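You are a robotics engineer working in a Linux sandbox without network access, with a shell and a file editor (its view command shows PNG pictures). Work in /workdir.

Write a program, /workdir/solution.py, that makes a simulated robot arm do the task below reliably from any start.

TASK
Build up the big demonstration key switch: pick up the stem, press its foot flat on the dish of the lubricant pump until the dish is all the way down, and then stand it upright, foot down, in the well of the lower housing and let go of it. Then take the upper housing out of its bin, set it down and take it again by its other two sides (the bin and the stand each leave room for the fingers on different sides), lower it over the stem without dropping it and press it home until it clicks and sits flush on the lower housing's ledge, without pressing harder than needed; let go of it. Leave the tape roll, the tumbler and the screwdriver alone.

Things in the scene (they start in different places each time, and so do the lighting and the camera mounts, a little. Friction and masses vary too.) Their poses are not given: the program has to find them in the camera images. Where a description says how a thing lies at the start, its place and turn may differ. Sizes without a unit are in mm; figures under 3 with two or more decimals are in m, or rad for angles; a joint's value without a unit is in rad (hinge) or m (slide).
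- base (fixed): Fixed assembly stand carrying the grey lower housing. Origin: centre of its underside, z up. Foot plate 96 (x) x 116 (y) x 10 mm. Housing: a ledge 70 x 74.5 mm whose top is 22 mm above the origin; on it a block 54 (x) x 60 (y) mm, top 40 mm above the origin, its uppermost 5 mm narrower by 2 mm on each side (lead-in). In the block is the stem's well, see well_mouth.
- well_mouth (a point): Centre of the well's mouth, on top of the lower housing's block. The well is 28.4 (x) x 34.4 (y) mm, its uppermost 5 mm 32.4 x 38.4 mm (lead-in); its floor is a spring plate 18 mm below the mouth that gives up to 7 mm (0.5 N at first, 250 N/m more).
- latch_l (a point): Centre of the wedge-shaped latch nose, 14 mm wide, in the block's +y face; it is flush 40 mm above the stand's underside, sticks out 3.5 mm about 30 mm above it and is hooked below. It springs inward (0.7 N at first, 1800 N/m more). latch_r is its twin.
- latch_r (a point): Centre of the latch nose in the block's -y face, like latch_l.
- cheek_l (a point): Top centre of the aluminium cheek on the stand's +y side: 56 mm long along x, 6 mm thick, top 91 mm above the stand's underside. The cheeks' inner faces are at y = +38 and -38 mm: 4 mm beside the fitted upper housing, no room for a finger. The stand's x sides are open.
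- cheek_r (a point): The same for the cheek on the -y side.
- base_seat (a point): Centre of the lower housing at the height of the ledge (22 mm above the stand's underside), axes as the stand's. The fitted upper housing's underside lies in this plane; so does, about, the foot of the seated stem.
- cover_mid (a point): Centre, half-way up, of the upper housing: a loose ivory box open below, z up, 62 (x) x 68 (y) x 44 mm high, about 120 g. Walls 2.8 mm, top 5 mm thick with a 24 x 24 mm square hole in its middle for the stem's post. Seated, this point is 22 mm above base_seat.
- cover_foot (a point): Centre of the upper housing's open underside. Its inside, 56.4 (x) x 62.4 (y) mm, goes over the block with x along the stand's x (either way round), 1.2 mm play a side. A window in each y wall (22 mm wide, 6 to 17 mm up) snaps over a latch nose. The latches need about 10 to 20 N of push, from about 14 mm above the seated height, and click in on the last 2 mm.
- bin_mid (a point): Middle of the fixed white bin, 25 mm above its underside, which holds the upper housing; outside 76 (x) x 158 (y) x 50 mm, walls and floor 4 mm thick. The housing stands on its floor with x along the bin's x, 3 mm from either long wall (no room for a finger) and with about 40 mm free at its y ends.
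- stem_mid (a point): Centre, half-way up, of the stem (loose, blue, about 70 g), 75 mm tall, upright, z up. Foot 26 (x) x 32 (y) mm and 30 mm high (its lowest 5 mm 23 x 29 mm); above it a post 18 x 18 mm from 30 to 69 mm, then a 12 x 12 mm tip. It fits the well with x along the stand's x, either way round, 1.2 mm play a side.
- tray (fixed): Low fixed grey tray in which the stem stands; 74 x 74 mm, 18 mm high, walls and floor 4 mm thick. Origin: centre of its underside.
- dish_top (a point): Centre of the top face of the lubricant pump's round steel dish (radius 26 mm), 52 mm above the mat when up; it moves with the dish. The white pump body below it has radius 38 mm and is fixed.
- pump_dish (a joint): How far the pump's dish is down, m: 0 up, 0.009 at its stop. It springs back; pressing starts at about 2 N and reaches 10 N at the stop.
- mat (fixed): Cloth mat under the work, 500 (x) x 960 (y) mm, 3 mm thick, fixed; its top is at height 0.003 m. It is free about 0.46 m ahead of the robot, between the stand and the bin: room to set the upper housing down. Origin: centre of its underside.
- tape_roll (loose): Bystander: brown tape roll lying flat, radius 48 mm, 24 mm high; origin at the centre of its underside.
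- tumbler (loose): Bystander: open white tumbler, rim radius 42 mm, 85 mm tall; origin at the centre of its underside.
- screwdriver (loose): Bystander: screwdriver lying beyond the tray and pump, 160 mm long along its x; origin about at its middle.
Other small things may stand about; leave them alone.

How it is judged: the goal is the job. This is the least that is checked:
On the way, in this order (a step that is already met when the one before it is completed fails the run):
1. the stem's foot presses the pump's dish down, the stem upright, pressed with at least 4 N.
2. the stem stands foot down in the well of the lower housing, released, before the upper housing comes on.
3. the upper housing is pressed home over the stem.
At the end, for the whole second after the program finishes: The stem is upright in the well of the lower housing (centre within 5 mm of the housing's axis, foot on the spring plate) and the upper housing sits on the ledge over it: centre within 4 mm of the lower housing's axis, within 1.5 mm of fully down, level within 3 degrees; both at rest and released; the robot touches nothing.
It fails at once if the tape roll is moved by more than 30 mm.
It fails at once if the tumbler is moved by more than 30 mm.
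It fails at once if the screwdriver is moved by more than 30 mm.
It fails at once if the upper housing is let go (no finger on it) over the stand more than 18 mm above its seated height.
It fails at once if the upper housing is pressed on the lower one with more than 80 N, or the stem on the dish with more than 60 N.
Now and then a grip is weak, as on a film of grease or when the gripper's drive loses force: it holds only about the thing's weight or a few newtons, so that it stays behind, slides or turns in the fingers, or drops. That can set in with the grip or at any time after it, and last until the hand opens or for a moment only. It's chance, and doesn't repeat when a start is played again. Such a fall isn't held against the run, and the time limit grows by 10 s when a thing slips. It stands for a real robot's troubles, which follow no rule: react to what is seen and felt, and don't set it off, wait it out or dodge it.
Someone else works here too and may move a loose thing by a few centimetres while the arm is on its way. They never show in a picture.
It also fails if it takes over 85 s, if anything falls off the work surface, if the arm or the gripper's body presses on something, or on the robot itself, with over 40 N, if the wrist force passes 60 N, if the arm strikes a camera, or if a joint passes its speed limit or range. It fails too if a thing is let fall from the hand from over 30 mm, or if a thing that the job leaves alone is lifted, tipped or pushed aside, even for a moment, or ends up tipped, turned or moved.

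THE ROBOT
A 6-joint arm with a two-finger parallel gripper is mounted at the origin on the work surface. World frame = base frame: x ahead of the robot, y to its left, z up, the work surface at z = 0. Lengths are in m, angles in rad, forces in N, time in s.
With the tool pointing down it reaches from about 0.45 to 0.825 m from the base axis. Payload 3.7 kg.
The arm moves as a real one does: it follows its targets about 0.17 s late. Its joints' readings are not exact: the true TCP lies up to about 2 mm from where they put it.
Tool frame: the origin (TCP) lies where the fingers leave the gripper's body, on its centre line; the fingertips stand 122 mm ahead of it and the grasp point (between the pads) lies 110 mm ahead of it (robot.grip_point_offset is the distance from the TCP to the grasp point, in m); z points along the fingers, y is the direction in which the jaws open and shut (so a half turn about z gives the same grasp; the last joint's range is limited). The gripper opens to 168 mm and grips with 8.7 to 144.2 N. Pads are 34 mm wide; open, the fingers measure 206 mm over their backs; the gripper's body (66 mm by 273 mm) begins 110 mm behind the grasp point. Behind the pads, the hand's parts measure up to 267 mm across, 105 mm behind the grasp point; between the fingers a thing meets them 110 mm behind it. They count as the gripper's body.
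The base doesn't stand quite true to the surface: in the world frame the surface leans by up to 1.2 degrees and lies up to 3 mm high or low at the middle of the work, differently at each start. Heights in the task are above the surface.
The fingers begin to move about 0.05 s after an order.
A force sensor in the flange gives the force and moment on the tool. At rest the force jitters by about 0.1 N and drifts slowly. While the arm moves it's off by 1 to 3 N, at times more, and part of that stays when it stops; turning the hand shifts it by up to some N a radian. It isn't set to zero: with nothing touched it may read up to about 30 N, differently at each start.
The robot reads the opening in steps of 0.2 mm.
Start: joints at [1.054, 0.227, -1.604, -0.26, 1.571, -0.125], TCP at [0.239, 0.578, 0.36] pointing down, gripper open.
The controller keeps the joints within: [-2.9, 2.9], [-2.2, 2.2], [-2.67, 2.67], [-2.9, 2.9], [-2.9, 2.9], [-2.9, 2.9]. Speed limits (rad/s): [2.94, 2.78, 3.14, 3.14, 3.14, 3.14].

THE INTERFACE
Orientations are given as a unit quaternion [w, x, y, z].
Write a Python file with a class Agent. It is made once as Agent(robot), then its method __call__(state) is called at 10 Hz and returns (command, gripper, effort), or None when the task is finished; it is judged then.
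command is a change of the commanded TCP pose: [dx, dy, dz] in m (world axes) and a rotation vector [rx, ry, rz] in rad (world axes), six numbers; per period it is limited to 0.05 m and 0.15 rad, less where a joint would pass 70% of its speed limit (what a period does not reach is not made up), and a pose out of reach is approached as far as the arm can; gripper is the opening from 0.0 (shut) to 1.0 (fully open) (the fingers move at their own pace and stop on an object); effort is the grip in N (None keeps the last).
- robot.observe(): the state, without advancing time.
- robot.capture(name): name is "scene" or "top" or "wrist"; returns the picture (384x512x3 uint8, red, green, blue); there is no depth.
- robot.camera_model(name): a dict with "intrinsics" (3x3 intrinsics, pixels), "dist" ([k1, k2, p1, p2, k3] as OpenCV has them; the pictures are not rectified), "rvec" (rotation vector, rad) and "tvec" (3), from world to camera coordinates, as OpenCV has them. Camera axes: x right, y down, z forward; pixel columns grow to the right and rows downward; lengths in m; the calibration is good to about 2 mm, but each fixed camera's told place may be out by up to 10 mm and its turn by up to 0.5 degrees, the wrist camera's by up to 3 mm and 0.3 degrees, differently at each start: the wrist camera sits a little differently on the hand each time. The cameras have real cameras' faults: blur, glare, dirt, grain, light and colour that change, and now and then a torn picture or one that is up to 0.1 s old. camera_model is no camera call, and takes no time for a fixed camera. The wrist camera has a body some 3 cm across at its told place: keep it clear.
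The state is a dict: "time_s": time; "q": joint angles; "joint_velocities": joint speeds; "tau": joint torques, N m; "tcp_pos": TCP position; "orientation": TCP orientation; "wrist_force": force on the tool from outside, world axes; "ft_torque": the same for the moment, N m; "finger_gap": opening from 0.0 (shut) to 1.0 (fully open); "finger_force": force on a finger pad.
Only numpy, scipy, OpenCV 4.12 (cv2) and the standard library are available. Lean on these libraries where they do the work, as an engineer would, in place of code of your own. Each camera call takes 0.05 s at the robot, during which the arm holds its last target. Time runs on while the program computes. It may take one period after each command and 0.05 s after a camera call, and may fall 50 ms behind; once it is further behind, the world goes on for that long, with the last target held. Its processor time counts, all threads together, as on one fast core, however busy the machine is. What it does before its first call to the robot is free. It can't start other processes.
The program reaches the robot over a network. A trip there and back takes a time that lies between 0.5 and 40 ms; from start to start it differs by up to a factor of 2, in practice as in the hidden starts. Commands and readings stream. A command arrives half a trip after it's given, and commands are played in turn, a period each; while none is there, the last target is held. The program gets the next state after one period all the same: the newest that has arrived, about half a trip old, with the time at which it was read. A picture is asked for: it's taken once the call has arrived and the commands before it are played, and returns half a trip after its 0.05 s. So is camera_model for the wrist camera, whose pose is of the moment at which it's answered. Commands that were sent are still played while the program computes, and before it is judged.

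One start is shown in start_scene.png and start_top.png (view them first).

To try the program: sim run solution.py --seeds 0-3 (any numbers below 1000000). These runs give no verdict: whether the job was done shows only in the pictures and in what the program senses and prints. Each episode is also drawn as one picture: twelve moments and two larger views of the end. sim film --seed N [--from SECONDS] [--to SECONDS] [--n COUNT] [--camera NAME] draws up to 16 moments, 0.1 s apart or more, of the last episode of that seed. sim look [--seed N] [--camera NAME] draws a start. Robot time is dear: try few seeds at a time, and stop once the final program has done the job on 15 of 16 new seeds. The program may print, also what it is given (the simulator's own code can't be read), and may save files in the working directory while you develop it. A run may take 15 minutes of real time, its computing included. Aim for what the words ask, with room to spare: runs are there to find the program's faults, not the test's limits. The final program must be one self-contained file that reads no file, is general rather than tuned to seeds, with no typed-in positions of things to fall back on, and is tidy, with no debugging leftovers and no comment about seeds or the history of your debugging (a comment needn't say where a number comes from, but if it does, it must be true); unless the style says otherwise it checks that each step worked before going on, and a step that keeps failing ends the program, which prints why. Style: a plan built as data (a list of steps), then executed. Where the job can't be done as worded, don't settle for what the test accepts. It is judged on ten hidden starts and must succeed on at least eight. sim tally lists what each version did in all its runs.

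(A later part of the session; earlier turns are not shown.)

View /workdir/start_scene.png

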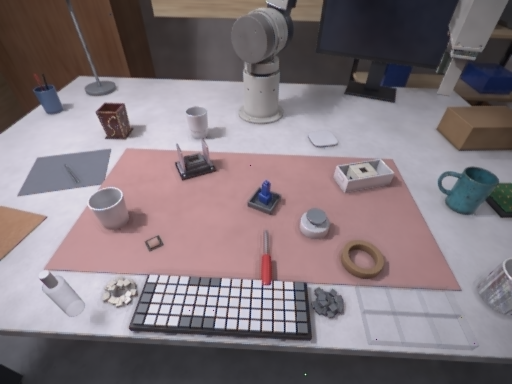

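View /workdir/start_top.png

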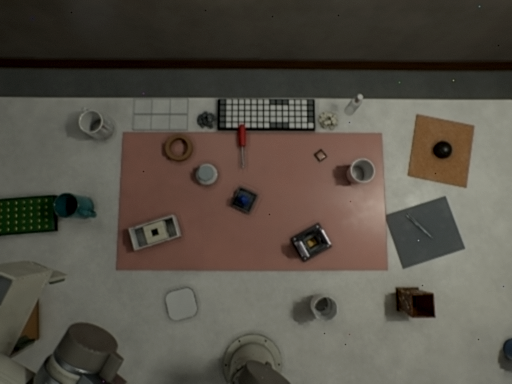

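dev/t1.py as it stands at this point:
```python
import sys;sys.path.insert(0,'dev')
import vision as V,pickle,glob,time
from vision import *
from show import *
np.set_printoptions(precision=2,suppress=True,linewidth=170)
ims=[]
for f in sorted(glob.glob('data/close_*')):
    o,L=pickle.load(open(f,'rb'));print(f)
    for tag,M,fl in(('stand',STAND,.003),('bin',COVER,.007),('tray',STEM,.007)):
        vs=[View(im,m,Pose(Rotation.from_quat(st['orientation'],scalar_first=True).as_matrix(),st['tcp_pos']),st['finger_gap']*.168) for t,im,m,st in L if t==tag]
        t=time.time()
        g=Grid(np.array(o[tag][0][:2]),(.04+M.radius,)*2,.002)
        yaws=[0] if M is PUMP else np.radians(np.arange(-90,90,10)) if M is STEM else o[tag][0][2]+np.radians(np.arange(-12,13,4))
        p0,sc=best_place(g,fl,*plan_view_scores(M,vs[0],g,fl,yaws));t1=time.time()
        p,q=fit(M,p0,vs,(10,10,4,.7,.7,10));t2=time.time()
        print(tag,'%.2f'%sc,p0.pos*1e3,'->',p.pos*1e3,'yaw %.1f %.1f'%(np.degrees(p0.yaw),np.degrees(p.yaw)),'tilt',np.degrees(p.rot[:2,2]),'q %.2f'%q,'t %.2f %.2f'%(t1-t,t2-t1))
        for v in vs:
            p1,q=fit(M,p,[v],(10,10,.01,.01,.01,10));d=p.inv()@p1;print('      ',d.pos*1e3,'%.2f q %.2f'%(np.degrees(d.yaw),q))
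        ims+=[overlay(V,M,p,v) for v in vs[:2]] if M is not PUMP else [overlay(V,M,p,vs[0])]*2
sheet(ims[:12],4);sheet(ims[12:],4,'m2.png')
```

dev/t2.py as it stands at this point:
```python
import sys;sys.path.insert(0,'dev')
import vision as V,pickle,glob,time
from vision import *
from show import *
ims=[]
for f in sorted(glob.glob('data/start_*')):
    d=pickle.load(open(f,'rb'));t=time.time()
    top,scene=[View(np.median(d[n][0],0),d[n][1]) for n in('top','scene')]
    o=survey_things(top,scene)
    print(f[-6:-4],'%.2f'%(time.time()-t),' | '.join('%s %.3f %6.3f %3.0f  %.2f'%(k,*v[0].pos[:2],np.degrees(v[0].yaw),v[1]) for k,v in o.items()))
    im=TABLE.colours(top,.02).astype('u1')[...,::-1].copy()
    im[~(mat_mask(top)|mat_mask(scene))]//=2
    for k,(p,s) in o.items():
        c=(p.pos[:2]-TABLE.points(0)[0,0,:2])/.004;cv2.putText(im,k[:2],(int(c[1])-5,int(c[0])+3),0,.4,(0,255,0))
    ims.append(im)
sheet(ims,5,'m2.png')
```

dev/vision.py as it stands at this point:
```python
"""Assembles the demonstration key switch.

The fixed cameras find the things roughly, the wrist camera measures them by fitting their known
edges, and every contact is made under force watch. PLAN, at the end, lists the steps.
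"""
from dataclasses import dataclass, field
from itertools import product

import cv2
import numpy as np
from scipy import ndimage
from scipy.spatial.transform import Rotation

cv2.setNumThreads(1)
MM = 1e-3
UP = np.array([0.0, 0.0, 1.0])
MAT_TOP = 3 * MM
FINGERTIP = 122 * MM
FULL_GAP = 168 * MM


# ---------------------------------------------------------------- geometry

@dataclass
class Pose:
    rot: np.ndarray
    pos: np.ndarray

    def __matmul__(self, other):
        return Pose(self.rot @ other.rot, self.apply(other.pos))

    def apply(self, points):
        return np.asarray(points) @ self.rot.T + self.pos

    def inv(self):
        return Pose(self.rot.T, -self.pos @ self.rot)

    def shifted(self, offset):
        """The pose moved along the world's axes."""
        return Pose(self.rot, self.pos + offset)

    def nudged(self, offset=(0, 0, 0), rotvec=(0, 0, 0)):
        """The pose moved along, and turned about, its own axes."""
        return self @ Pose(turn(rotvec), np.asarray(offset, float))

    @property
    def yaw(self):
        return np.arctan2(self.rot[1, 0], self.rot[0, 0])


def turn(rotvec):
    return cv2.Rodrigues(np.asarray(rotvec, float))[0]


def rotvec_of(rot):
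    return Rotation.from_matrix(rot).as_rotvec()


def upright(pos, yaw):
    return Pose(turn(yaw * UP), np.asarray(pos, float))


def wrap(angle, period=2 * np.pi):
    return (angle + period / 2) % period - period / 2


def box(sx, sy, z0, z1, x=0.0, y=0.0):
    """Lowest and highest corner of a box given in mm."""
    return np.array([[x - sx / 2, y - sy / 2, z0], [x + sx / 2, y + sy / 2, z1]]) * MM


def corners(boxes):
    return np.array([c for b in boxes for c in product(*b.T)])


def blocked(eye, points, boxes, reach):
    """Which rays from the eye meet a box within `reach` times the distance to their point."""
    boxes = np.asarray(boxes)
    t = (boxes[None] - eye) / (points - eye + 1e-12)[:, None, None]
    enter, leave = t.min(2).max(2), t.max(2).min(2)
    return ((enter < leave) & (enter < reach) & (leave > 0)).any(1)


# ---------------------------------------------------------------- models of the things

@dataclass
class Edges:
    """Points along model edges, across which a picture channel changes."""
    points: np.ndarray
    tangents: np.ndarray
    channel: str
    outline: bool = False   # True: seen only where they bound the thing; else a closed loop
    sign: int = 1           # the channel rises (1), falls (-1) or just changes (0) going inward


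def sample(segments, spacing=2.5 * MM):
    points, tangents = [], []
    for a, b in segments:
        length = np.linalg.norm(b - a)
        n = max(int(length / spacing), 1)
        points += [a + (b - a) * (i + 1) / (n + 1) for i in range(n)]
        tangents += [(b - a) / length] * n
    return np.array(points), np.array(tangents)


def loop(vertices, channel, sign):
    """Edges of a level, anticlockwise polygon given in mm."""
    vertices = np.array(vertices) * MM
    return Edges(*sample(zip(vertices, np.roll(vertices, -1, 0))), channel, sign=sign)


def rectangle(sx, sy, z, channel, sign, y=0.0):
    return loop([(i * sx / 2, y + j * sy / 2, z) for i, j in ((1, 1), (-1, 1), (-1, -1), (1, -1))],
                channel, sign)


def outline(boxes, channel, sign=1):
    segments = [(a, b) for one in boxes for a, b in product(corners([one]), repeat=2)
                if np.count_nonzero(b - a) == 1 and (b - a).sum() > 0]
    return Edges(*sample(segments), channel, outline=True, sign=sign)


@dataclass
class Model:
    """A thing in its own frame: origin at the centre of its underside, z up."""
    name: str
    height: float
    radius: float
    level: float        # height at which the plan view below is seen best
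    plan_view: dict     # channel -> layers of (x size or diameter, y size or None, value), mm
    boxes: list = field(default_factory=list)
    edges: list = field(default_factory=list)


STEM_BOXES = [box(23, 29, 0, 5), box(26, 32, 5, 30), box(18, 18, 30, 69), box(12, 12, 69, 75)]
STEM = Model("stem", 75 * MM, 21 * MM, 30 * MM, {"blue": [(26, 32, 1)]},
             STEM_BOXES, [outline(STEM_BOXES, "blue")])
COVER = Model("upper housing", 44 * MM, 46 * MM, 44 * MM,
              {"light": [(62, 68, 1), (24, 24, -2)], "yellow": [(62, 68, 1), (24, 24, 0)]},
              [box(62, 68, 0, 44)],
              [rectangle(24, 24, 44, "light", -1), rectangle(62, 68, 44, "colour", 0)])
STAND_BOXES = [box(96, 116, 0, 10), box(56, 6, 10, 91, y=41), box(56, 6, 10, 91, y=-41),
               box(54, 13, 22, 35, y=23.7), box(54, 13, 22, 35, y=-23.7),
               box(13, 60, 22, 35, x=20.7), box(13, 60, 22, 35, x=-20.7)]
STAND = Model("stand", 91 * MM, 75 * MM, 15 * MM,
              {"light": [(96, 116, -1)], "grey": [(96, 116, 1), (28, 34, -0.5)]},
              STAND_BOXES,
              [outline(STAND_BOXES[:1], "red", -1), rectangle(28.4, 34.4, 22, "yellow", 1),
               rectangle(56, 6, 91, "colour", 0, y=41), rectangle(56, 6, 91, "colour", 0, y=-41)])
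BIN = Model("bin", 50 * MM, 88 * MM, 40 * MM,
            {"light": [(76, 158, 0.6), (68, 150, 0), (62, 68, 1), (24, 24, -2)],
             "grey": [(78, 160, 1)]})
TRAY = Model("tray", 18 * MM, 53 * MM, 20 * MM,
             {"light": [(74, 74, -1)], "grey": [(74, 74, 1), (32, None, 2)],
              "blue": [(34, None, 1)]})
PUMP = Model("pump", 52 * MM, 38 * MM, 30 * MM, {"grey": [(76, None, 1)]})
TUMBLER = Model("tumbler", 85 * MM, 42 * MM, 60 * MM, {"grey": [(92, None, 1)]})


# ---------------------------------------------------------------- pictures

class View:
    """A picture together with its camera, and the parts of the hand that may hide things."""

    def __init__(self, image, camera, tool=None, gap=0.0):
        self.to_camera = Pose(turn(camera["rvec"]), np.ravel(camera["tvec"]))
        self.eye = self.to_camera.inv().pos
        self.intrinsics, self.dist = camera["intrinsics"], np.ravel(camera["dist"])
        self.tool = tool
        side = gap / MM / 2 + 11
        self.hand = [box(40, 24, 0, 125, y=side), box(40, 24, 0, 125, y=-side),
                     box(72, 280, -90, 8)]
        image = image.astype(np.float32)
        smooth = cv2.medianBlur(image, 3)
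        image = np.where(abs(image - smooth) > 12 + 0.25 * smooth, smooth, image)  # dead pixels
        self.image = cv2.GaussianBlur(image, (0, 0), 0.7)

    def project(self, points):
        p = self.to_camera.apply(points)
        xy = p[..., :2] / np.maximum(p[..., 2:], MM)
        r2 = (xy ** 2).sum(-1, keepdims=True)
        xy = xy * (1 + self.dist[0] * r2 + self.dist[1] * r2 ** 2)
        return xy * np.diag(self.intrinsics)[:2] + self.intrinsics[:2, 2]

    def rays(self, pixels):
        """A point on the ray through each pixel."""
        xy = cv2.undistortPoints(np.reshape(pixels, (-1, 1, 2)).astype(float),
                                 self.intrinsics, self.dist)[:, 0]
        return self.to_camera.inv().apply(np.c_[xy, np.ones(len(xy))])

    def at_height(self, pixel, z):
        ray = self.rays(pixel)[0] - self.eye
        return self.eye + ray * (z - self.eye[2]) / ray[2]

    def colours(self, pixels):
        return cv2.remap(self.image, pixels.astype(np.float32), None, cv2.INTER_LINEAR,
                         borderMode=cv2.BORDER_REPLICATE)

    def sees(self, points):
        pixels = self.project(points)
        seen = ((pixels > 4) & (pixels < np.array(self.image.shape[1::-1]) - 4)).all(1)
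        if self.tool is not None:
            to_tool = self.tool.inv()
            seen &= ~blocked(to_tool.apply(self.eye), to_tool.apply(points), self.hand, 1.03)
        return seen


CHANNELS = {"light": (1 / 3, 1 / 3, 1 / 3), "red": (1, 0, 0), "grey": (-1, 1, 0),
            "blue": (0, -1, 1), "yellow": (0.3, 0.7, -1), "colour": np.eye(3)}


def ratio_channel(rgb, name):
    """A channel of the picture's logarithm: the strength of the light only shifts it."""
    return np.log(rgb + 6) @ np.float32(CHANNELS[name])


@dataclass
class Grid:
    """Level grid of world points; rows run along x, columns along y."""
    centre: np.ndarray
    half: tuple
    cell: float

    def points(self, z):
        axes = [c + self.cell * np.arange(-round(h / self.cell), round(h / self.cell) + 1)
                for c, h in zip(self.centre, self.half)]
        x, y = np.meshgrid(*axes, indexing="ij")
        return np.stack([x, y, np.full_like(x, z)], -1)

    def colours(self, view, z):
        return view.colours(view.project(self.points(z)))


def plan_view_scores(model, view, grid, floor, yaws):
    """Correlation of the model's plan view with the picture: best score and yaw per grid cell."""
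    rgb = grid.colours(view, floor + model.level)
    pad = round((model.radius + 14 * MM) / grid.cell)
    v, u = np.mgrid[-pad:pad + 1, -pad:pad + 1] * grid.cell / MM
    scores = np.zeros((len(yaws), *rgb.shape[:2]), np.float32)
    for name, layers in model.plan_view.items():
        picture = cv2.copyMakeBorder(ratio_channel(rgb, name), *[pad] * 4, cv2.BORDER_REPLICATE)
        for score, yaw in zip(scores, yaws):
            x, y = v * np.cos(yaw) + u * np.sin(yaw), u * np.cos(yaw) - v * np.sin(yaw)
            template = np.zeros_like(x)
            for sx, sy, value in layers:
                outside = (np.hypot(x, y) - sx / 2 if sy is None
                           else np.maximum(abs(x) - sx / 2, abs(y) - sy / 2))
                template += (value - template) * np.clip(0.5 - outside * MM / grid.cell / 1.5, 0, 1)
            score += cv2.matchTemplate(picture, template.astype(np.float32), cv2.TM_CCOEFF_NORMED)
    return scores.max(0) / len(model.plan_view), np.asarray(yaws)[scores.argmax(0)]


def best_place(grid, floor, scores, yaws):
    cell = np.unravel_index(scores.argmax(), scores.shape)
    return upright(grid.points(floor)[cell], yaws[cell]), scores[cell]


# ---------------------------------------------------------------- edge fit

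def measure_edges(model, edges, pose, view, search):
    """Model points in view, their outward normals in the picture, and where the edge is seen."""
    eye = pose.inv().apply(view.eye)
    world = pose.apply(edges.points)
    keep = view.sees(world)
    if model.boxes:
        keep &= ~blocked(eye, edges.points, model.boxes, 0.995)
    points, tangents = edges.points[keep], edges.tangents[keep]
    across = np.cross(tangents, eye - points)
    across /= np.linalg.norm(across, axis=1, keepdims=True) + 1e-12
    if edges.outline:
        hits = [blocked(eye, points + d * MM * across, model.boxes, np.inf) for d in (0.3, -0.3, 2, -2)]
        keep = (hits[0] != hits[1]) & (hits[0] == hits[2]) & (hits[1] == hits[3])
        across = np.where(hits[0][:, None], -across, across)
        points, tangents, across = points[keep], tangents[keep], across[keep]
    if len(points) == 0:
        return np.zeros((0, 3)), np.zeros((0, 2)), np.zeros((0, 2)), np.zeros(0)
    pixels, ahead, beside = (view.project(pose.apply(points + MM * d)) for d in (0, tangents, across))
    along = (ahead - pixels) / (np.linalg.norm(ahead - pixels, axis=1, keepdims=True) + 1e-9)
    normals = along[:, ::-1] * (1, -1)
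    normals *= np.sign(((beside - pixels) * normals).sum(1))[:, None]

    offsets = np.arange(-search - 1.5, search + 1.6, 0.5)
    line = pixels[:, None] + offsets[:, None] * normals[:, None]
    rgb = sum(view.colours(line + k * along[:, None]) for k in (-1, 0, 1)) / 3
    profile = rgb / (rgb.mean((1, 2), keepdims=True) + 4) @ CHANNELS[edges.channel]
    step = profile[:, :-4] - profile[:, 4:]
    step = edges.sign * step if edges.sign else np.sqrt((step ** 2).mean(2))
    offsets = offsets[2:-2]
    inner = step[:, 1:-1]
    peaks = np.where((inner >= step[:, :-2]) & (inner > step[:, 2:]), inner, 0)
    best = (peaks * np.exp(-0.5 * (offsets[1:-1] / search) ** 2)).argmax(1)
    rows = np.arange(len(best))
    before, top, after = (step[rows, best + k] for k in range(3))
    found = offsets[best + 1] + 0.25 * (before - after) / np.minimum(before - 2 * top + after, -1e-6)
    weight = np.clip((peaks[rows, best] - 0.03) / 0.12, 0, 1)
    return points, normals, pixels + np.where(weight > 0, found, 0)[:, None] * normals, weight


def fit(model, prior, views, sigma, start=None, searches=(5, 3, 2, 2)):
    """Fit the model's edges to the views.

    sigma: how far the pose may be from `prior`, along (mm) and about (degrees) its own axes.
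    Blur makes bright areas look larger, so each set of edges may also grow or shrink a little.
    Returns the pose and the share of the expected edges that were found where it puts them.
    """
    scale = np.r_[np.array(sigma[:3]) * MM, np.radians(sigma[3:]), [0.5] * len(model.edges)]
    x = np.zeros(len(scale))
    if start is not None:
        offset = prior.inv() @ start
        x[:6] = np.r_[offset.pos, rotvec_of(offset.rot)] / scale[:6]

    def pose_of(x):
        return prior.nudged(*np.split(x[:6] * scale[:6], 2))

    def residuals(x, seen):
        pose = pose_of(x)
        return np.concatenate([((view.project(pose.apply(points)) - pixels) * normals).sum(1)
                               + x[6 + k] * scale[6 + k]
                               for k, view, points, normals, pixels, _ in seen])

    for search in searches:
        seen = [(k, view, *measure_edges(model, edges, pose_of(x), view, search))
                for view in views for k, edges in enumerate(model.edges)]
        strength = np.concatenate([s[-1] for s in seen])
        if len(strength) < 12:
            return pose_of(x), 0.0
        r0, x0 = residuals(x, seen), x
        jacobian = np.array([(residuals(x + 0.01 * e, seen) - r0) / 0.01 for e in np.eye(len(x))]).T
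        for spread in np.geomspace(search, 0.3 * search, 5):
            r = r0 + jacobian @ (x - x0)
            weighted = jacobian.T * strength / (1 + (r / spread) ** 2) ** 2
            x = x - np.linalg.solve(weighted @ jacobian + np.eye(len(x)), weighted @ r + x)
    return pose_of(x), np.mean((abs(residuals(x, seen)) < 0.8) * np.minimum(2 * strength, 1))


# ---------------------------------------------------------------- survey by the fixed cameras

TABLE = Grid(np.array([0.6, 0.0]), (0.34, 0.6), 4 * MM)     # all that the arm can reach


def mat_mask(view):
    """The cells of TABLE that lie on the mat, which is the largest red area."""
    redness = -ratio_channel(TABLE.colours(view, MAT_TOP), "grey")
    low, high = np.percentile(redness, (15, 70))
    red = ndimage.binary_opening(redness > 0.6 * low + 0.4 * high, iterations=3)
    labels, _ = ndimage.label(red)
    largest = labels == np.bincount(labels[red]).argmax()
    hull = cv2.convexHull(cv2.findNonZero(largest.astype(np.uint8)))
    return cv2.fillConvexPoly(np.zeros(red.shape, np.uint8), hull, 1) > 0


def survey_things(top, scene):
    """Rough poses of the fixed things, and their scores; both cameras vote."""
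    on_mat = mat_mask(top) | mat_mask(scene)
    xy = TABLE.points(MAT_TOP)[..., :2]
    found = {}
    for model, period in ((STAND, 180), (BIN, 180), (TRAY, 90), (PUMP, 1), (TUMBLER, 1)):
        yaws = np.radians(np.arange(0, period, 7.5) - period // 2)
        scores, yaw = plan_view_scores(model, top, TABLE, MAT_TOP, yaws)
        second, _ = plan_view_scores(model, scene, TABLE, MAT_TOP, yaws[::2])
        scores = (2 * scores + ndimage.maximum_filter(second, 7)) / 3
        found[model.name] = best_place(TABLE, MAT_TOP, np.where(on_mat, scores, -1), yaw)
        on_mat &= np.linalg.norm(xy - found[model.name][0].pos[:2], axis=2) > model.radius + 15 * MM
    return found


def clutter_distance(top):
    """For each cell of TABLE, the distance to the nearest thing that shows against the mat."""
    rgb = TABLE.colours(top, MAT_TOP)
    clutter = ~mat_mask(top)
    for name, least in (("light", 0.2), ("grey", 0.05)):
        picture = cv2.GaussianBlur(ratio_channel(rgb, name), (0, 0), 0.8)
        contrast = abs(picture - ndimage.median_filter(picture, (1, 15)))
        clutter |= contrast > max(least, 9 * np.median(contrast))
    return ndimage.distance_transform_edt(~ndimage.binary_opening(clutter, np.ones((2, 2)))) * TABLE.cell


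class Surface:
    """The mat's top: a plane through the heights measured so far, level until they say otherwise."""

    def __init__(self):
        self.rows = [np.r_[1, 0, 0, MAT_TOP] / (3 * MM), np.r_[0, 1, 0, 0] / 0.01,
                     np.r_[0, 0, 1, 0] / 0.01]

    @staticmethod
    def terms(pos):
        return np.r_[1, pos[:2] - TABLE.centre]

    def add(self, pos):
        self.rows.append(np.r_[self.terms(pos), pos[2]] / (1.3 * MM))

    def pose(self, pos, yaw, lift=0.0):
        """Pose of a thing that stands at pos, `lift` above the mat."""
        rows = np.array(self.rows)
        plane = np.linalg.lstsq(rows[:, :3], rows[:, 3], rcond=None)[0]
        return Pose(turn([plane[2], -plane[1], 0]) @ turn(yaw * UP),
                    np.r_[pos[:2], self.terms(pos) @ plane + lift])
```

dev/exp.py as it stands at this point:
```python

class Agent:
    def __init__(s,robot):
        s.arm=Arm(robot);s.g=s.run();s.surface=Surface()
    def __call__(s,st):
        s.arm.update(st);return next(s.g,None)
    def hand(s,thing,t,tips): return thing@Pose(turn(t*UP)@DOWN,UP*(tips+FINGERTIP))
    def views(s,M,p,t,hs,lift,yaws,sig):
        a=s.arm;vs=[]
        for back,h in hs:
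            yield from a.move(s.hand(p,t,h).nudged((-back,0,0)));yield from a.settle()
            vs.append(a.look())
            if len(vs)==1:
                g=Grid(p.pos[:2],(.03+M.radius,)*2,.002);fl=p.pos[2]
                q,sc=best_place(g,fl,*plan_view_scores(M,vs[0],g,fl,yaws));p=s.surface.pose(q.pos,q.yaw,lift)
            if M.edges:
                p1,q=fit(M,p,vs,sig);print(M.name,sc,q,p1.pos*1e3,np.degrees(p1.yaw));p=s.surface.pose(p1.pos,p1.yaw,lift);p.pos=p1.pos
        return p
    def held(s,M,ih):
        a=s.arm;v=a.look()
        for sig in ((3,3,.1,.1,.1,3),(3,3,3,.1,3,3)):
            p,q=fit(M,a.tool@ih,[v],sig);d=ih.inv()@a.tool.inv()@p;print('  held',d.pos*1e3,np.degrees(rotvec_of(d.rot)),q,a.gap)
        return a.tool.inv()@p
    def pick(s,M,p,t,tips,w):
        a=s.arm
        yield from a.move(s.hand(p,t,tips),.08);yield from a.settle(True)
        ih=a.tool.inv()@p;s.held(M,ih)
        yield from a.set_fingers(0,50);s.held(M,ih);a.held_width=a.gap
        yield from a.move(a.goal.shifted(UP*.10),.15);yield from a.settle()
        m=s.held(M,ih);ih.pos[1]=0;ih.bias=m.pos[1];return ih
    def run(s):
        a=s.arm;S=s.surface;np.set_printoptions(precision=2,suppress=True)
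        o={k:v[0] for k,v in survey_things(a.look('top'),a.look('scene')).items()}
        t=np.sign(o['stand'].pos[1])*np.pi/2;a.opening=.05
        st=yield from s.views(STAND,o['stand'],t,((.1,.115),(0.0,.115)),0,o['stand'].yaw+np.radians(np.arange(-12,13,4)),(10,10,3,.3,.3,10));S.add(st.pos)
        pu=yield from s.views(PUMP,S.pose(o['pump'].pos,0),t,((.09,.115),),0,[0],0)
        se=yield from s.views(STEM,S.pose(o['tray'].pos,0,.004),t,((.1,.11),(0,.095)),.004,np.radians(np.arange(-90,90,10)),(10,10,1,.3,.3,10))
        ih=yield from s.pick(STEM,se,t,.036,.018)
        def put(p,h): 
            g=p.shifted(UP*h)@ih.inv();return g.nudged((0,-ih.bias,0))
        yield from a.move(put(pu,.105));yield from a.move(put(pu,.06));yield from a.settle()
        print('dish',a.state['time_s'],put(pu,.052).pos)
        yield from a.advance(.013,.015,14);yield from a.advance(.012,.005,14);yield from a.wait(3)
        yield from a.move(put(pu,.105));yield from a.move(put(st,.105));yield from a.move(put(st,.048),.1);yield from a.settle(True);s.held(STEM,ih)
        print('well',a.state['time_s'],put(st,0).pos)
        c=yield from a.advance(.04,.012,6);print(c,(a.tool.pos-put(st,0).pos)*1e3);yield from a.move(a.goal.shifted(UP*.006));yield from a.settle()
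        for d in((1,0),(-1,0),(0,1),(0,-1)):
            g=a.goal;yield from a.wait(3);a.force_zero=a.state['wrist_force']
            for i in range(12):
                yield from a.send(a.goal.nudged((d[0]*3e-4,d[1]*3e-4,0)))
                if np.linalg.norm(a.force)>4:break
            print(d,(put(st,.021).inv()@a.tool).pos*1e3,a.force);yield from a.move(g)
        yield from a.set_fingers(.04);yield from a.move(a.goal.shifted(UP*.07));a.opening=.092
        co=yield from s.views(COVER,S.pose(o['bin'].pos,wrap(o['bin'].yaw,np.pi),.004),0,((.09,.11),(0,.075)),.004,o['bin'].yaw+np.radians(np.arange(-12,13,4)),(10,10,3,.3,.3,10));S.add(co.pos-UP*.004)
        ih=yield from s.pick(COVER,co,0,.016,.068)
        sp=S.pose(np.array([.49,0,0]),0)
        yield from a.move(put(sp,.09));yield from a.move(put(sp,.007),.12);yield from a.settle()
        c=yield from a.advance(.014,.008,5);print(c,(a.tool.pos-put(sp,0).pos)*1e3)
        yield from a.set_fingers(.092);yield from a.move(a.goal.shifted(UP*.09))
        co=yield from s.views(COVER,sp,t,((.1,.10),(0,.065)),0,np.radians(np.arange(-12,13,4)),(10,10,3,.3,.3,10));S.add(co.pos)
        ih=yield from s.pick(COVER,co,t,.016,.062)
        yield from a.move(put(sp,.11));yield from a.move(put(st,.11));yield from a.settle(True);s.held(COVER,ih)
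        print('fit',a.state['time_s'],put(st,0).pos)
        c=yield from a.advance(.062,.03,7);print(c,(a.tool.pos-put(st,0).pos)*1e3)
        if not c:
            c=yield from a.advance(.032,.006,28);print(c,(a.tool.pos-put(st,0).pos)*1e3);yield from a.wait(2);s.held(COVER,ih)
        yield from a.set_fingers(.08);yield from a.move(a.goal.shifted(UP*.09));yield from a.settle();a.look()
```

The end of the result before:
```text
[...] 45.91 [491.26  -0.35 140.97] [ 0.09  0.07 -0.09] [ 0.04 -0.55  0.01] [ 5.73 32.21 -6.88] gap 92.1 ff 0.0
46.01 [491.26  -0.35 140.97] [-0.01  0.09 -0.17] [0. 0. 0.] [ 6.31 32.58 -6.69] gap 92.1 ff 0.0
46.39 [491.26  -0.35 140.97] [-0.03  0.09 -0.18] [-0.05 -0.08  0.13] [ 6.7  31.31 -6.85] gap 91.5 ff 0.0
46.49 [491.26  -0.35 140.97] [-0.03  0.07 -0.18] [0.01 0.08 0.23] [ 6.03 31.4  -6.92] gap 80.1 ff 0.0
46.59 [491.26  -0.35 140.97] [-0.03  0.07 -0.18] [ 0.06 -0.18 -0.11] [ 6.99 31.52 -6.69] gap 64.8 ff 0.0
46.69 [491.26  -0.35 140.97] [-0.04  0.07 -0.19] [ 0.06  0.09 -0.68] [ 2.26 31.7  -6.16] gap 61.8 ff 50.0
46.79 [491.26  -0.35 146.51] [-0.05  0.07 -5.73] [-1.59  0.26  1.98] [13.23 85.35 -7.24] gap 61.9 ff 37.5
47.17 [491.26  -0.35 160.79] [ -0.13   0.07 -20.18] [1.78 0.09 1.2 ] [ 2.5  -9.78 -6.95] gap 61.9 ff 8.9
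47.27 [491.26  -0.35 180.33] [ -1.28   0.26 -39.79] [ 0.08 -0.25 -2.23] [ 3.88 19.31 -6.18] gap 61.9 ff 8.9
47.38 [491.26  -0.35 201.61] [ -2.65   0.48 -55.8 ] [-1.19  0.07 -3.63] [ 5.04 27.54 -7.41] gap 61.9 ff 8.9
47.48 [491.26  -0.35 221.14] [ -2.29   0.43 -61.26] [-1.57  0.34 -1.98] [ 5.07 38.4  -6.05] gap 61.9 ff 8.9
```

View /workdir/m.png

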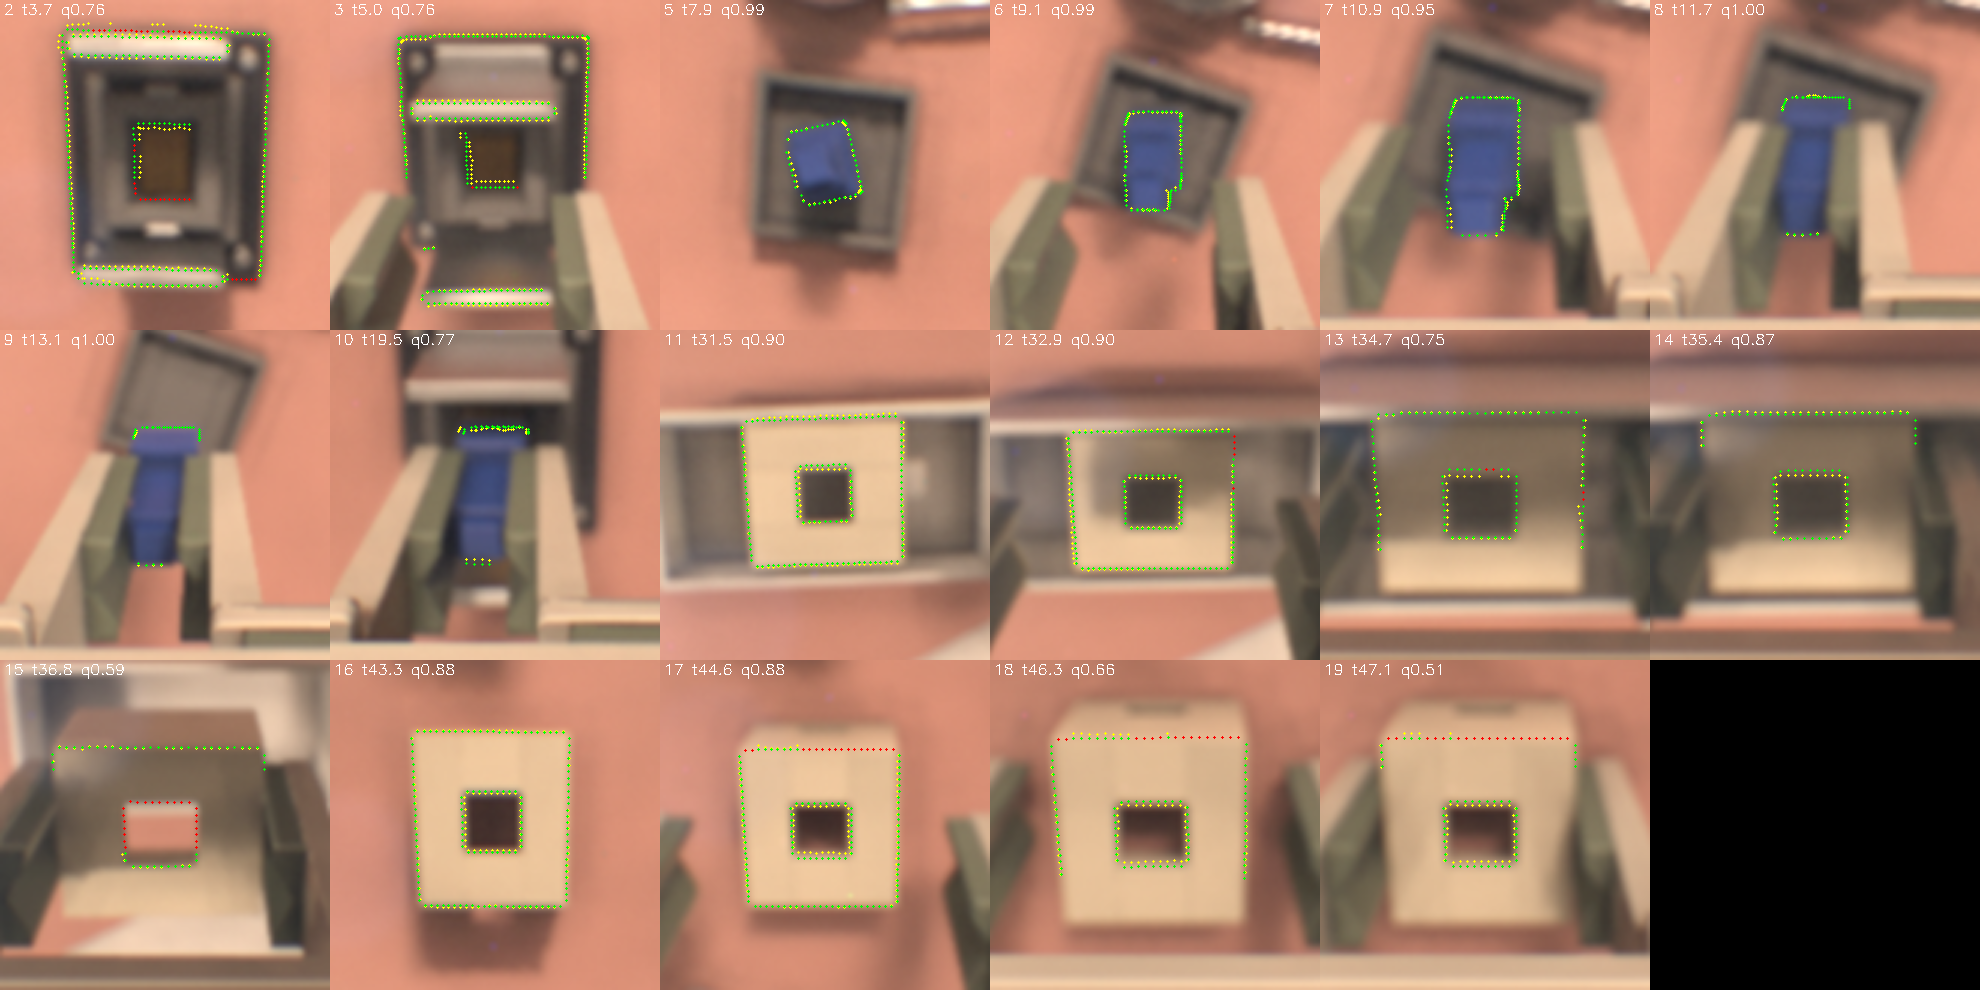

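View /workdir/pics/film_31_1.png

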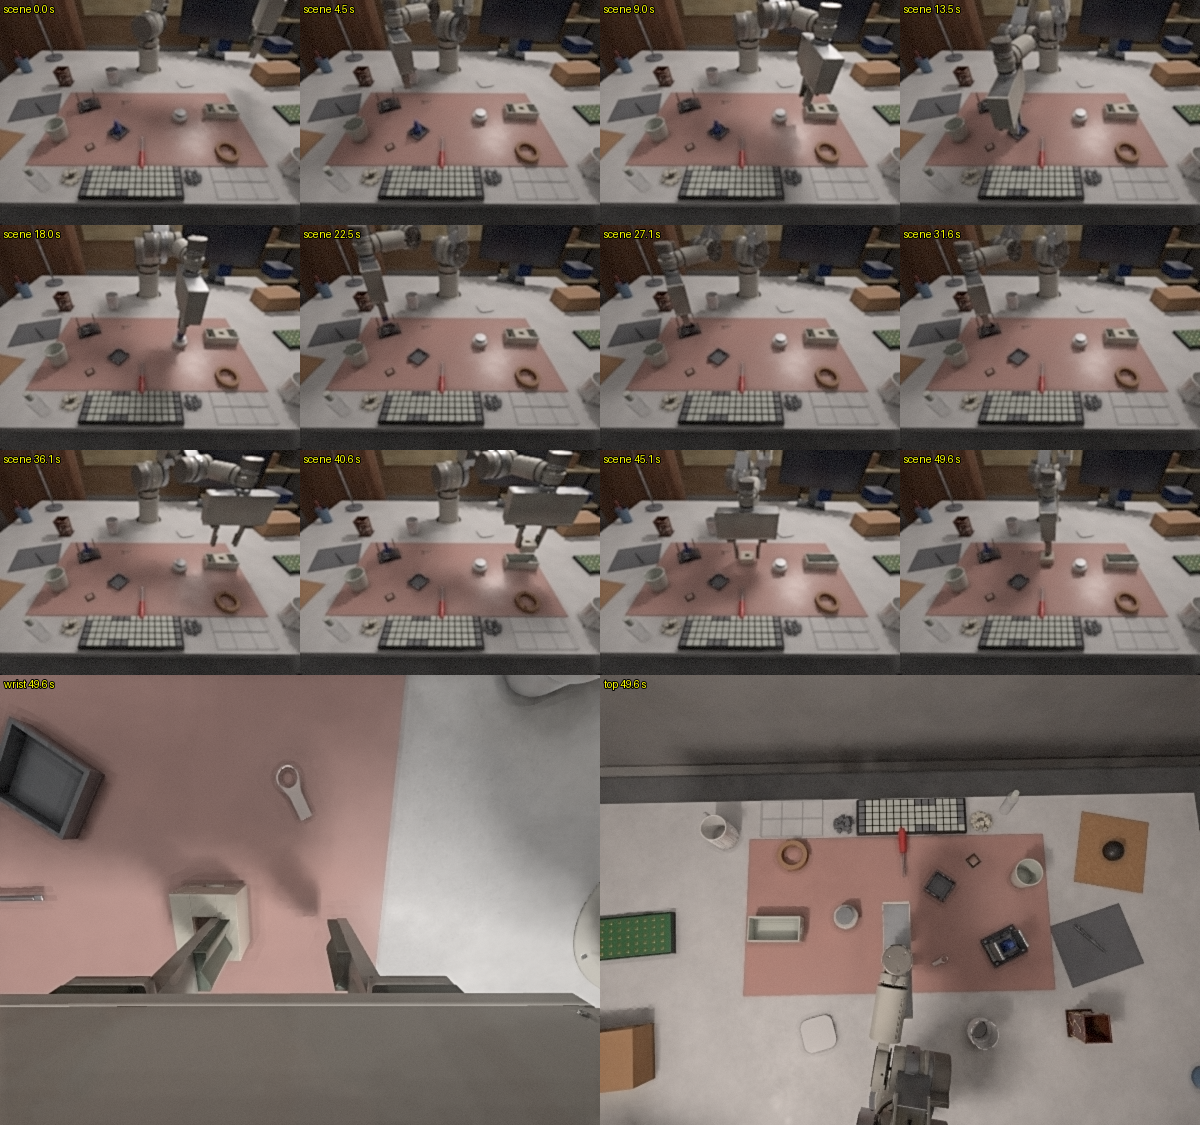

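```bash
cd /workdir; python3 - <<'E'
s=open('dev/vision.py').read()
s=s.replace('''{"light": [(62, 68, 1), (24, 24, -2)], "yellow": [(62, 68, 1), (24, 24, 0)]},''','''{"light": [(24, 24, -1)], "ivory": [(62, 68, 1), (24, 24, 0)]},''')
s=s.replace('''"yellow": (0.3, 0.7, -1),''','''"yellow": (0.3, 0.7, -1), "ivory": (-0.3, 1, -0.7),
           ''')
s=s.replace('''    pad = round((model.radius + 14 * MM) / grid.cell)
    v, u = np.mgrid[-pad:pad + 1, -pad:pad + 1] * grid.cell / MM
''','')
s=s.replace('''        picture = cv2.copyMakeBorder(''','''        sx, sy, _ = layers[0]
        pad = round((0.55 * np.hypot(sx, sy or 0) + 7) * MM / grid.cell)
        v, u = np.mgrid[-pad:pad + 1, -pad:pad + 1] * grid.cell / MM
        picture = cv2.copyMakeBorder(''')
s=s.replace('''        side = gap / MM / 2 + 11
        self.hand = [box(40, 24, 0, 125, y=side), box(40, 24, 0, 125, y=-side),''','''        side = gap / MM / 2 + 10
        self.hand = [box(37, 20, 0, 123, y=side), box(37, 20, 0, 123, y=-side),''')
open('dev/vision.py','w').write(s)
s=open('dev/exp.py').read()
a=s.index("        c=yield from a.advance(.04");b=s.index("        yield from a.set_fingers(.04)")
s=s[:a]+'''        g=a.goal
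        for d in((2.6,0),(0,-2.6),(0,0)):
            yield from a.move(g.nudged((d[0]*MM,d[1]*MM,0)));yield from a.settle()
            print('try',d,a.state['time_s']);c=yield from a.advance(.031,.012,12);print(c,(a.tool.pos-put(st,0).pos)*1e3)
            if d!=(0,0): yield from a.advance(-.02,.05,40)
'''+s[b:]
a=s.index("        c=yield from a.advance(.062");b=s.index("        yield from a.set_fingers(.08)")
s=s[:a]+'''        c=yield from a.advance(.066,.03,7);print(c,(a.tool.pos-put(st,0).pos)*1e3);g=a.goal
        if not c:
            for d in((0,2.4),(0,0)):
                yield from a.move(g.nudged((d[0]*MM,d[1]*MM,0)));yield from a.settle();print('try',d,a.state['time_s'])
                c=yield from a.advance(.026 if d==(0,0) else .014,.006,26);print(c,(a.tool.pos-put(st,0).pos)*1e3);yield from a.wait(2)
            s.held(COVER,ih)
'''+s[b:]
s+='''        yield from a.move(Pose(DOWN,np.array([.6,0,.33])))
        for rv in((.6,0,0),(0,.4,0),(-.4,-.4,0)):
            yield from a.move(Pose(turn(rv)@DOWN,np.array([.6,0,.33])));yield from a.wait(3)
'''
open('dev/exp.py','w').write(s)
E
python3 dev/t1.py | grep -v '^  '; python3 dev/t2.py | cut -c1-170; cat dev/vision.py dev/control.py dev/exp.py dev/logger.py > dev/e1.py; sim run dev/e1.py --seeds 3
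```

View /workdir/pics/film_31_2.png

```text
data/close_00.pkl
stand 0.82 [ 562. -274.    3.] -> [ 562.57 -272.53   -0.97] yaw 6.0 4.8 tilt [-0.42 -0.5 ] q 0.80 t 0.02 0.06
bin 0.73 [578. 144.   7.] -> [577.76 144.76   7.93] yaw -18.0 -16.0 tilt [-0.93  0.26] q 0.83 t 0.01 0.02
tray 0.95 [696. 118.   7.] -> [696.36 116.35  12.83] yaw -10.0 -7.0 tilt [ 0.36 -0.28] q 0.95 t 0.00 0.03
data/close_01.pkl
stand 0.87 [ 452. -330.    3.] -> [ 449.43 -326.66    4.78] yaw 28.0 25.7 tilt [ 1.35 -0.12] q 0.77 t 0.01 0.06
bin 0.72 [516. 378.   7.] -> [515.6  378.27   8.62] yaw 0.0 -1.2 tilt [-0.37  0.06] q 0.89 t 0.00 0.02
tray 0.97 [ 646. -136.    7.] -> [ 645.45 -135.03   10.81] yaw 0.0 -2.3 tilt [ 1.22 -0.64] q 0.93 t 0.00 0.02
data/close_02.pkl
stand 0.87 [508. 328.   3.] -> [507.11 327.26   2.41] yaw -24.0 -23.9 tilt [0.6  0.72] q 0.83 t 0.01 0.06
bin 0.87 [ 504. -166.    7.] -> [ 504.01 -166.38    7.96] yaw 10.0 8.3 tilt [ 0.07 -0.01] q 0.80 t 0.01 0.02
tray 0.96 [646. -88.   7.] -> [646.82 -88.79  10.67] yaw -50.0 -45.8 tilt [0.53 0.17] q 0.88 t 0.00 0.03
data/close_03.pkl
stand 0.83 [502. 174.   3.] -> [503.84 175.24   3.93] yaw -24.0 -23.8 tilt [0.36 0.01] q 0.82 t 0.01 0.07
bin 0.88 [ 416. -192.    7.] -> [ 417.8  -191.82    2.36] yaw -30.0 -28.3 tilt [-0.11 -0.04] q 0.85 t 0.01 0.02
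tray 0.94 [642. -30.   7.] -> [641.86 -29.95   9.58] yaw 10.0 12.9 tilt [ 0.57 -0.52] q 0.75 t 0.00 0.03
00 0.28 stand 0.448 -0.312  23  0.79 | bin 0.508  0.388   0  0.52 | tray 0.640 -0.124 -38  0.83 | pump 0.544  0.176   0  0.91 | tumbler 0.664 -0.384   0  0.73
01 0.28 stand 0.564 -0.284   0  0.72 | bin 0.576  0.140 -15  0.66 | tray 0.700  0.108   7  0.79 | pump 0.644 -0.072   0  0.92 | tumbler 0.680 -0.424   0  0.59
02 0.26 stand 0.516  0.176 -23  0.72 | bin 0.428 -0.192 -30  0.62 | tray 0.656 -0.032  -7  0.84 | pump 0.656  0.080   0  0.93 | tumbler 0.676 -0.404   0  0.60
03 0.26 stand 0.620  0.316 -30  0.69 | bin 0.484 -0.200  -7  0.70 | tray 0.624  0.056  30  0.78 | pump 0.532 -0.012   0  0.90 | tumbler 0.740 -0.368   0  0.76
04 0.26 stand 0.508  0.332 -23  0.73 | bin 0.496 -0.168   7  0.68 | tray 0.644 -0.088 -30  0.74 | pump 0.568  0.196   0  0.94 | tumbler 0.656 -0.396   0  0.77
05 0.26 stand 0.464  0.232  -7  0.70 | bin 0.496 -0.172 -23  0.72 | tray 0.612  0.020 -38  0.83 | pump 0.692  0.172   0  0.95 | tumbler 0.704 -0.396   0  0.80
06 0.26 stand 0.420 -0.300 -15  0.74 | bin 0.548  0.276 -38  0.72 | tray 0.708  0.064   7  0.85 | pump 0.656 -0.060   0  0.93 | tumbler 0.656 -0.360   0  0.89
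07 0.25 stand 0.560 -0.332 -15  0.69 | bin 0.484  0.196  30  0.71 | tray 0.636  0.148   0  0.83 | pump 0.660 -0.180   0  0.92 | tumbler 0.708 -0.396   0  0.76
08 0.26 stand 0.528  0.272 -23  0.72 | bin 0.456 -0.212  45  0.76 | tray 0.636 -0.076   7  0.85 | pump 0.648  0.144   0  0.93 | tumbler 0.652 -0.388   0  0.81
09 0.25 stand 0.600 -0.348  15  0.75 | bin 0.452  0.160  38  0.65 | tray 0.584  0.008  -7  0.86 | pump 0.668  0.112   0  0.94 | tumbler 0.744 -0.404   0  0.55
10 0.24 stand 0.500  0.284  15  0.67 | bin 0.520 -0.268   0  0.68 | tray 0.700  0.176 -23  0.81 | pump 0.584 -0.084   0  0.93 | tumbler 0.696 -0.408   0  0.63
11 0.25 stand 0.472  0.352 -30  0.74 | bin 0.600 -0.240  -7  0.53 | tray 0.512 -0.160 -15  0.78 | pump 0.592 -0.044   0  0.92 | tumbler 0.696 -0.416   0  0.66
12 0.25 stand 0.464 -0.280 -15  0.75 | bin 0.596  0.272 -23  0.67 | tray 0.668  0.076 -23  0.83 | pump 0.640 -0.148   0  0.93 | tumbler 0.732 -0.360   0  0.82
13 0.25 stand 0.408 -0.224  -7  0.65 | bin 0.604  0.308  30  0.73 | tray 0.556 -0.140 -23  0.85 | pump 0.688 -0.016   0  0.94 | tumbler 0.664 -0.404   0  0.55
14 0.25 stand 0.520 -0.348  23  0.74 | bin 0.620  0.296   0  0.72 | tray 0.568  0.012 -15  0.84 | pump 0.540 -0.136   0  0.89 | tumbler 0.716 -0.388   0  0.74
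15 0.25 stand 0.436  0.312 -30  0.77 | bin 0.416 -0.208 -15  0.52 | tray 0.644 -0.100  15  0.83 | pump 0.660  0.088   0  0.92 | tumbler 0.636 -0.296   0  0.44
16 0.25 stand 0.504  0.392  -7  0.57 | bin 0.496 -0.352   7  0.62 | tray 0.584 -0.184  15  0.79 | pump 0.652  0.064   0  0.92 | tumbler 0.696 -0.380   0  0.88
17 0.25 stand 0.536  0.328  -7  0.74 | bin 0.424 -0.348 -15  0.53 | tray 0.516  0.176 -30  0.84 | pump 0.660 -0.056   0  0.92 | tumbler 0.628 -0.432   0  0.51
18 0.25 stand 0.496 -0.352 -23  0.70 | bin 0.564  0.324  -7  0.68 | tray 0.540 -0.128   7  0.83 | pump 0.540  0.132   0  0.92 | tumbler 0.724 -0.364   0  0.86
19 0.25 stand 0.424 -0.156 -23  0.64 | bin 0.520  0.192 -30  0.71 | tray 0.648 -0.060  -7  0.81 | pump 0.676  0.096   0  0.94 | tumbler 0.716 -0.368   0  0.79
20 0.25 stand 0.404 -0.356   0  0.63 | bin 0.452  0.232  23  0.65 | tray 0.544  0.060  -7  0.86 | pump 0.668 -0.192   0  0.90 | tumbler 0.668 -0.376   0  0.82
21 0.25 stand 0.540 -0.232   7  0.71 | bin 0.556  0.284  45  0.71 | tray 0.664 -0.208   7  0.79 | pump 0.664  0.072   0  0.92 | tumbler 0.664 -0.432   0  0.51
22 0.25 stand 0.604  0.172 -23  0.69 | bin 0.424 -0.184   0  0.53 | tray 0.536  0.000  38  0.86 | pump 0.716 -0.112   0  0.92 | tumbler 0.688 -0.372   0  0.78
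23 0.26 stand 0.524  0.220 -23  0.65 | bin 0.452 -0.220 -23  0.65 | tray 0.676 -0.176  -7  0.57 | pump 0.636  0.144   0  0.92 | tumbler 0.684 -0.412   0  0.50
seed 3: ran (73.92 s, 0.26 s of it while the program computed)
  peaks (forces smoothed over 0.04 s; joint_speed as a share of its limit): {'wrist_N': 42.65, 'joint_speed': 0.49}
  printed:
    LOG /workdir/data/run_14292097968.pkl
    stand 0.8571991 0.7877658109172917 [ 563.48 -276.87   -1.72] 4.646807472268197
    stand 0.8571991 0.7300615943759046 [ 563.55 -276.6     0.26] 4.728175445291251
    stem 0.96427536 1.0 [694.88 114.18   6.2 ] -4.792791144691081
    stem 0.96427536 0.8220767467408567 [695.1  114.5    6.71] -5.8263869622279945
      held [0.02 1.21 0.  ] [ 0.   0.  -0.2] 0.7242457527863352 0.04998104987501489
      held [-0.22  1.06  0.42] [-0.    0.76 -0.01] 0.6853668977926065 0.04998104987501489
      held [0.13 1.38 0.  ] [-0.   -0.    0.42] 0.9457941724542988 0.01775388644209023
      held [0.32 1.32 0.16] [-0.   -0.64  0.64] 0.9514662463490556 0.01775388644209023
      held [ 1.02  1.74 -0.  ] [0.   0.   0.42] 0.9856585264205933 0.01775388644209023
      held [ 0.95  1.75 -0.03] [0.   0.3  0.44] 0.9847548648163126 0.01775388644209023
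    dish 16.0333 [ 0.64 -0.07  0.21]
      held [0.7 1.3 0. ] [-0.    0.   -1.03] 0.975 0.01775388644209023
      held [0.63 1.08 0.55] [ 0.    0.19 -1.16] 0.975 0.01775388644209023
    well 21.7333 [ 0.56 -0.28  0.16]
    try (2.6, 0) 22.1333
    True [ 1.13 -2.61 31.18]
    try (0, -2.6) 24.7333
    True [ 3.36 -0.37 26.68]
    try (0, 0) 27.6333
    False [ 0.02 -0.01 18.77]
    upper housing 0.7329433 0.8260869565217391 [576.94 145.67   5.12] -16.17310432652093
    upper housing 0.7329433 0.8094663077211363 [577.   145.32   6.53] -16.116462873911864
      held [2.05 0.8  0.  ] [0.   0.   0.41] 0.7822161877750358 0.09205004166170695
      held [2.05 0.75 1.08] [0.   0.66 0.58] 0.738727810354412 0.09205004166170695
      held [2.17 0.22 0.  ] [0.   0.   0.47] 0.7638888888888888 0.0677349363171051
      held [1.69 0.14 1.07] [0.   0.97 0.48] 0.7777777777777778 0.0677349363171051
      held [-0.18  0.23  0.  ] [0.   0.   0.52] 0.8142857142857143 0.0677349363171051
      held [-0.2   0.18  0.76] [0.   0.51 0.49] 0.8 0.0677349363171051
    True [ 0.84 -0.29 -2.59]
    upper housing 0.9238296 0.9472328179908709 [490.04  -2.04   1.02] -0.09409358124167529
    upper housing 0.9238296 0.9545167307217163 [490.09  -1.95   0.66] -0.2520321216675691
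      held [ 0.25 -0.28  0.  ] [ 0.   -0.   -0.11] 0.9311904209739319 0.09205004166170695
      held [ 0.73 -0.43  0.23] [ 0.   -0.67 -0.18] 0.9319673197701066 0.09205004166170695
      held [ 0.06 -0.33  0.  ] [-0. -0. -0.] 0.8751462512158409 0.06194562552077134
      held [ 0.37 -0.52  0.32] [-0.   -0.47 -0.09] 0.8743760944735447 0.06194562552077134
      held [ 0.23 -0.54 -0.  ] [-0.   -0.    0.19] 0.875288374880407 0.06194562552077134
      held [ 0.43 -0.33 -0.46] [-0.   -0.2   0.18] 0.8896864710946142 0.06194562552077134
      held [ 0.18 -0.51 -0.  ] [ 0.   -0.   -0.18] 0.8846875196139672 0.06194562552077134
      held [ 0.56 -0.47 -0.07] [ 0.   -0.49 -0.28] 0.8852299925563283 0.06194562552077134
    fit 53.2917 [ 0.56 -0.28  0.14]
    False [-0.07 -0.31 49.56]
    try (0, 2.4) 55.8917
    False [-1.81 -0.15 32.06]
    try (0, 0) 59.1917
    True [ 0.26 -0.72 22.5 ]
      held [ 0.08 -0.22  0.  ] [-0.   -0.   -0.38] 0.7336349693772505 0.06194562552077134
      held [ 0.38 -0.49  0.5 ] [-0.   -0.44 -0.38] 0.7569616463619098 0.06194562552077134
seed 3 drawn, picture: /workdir/pics/film_32_3.png
1 run
```

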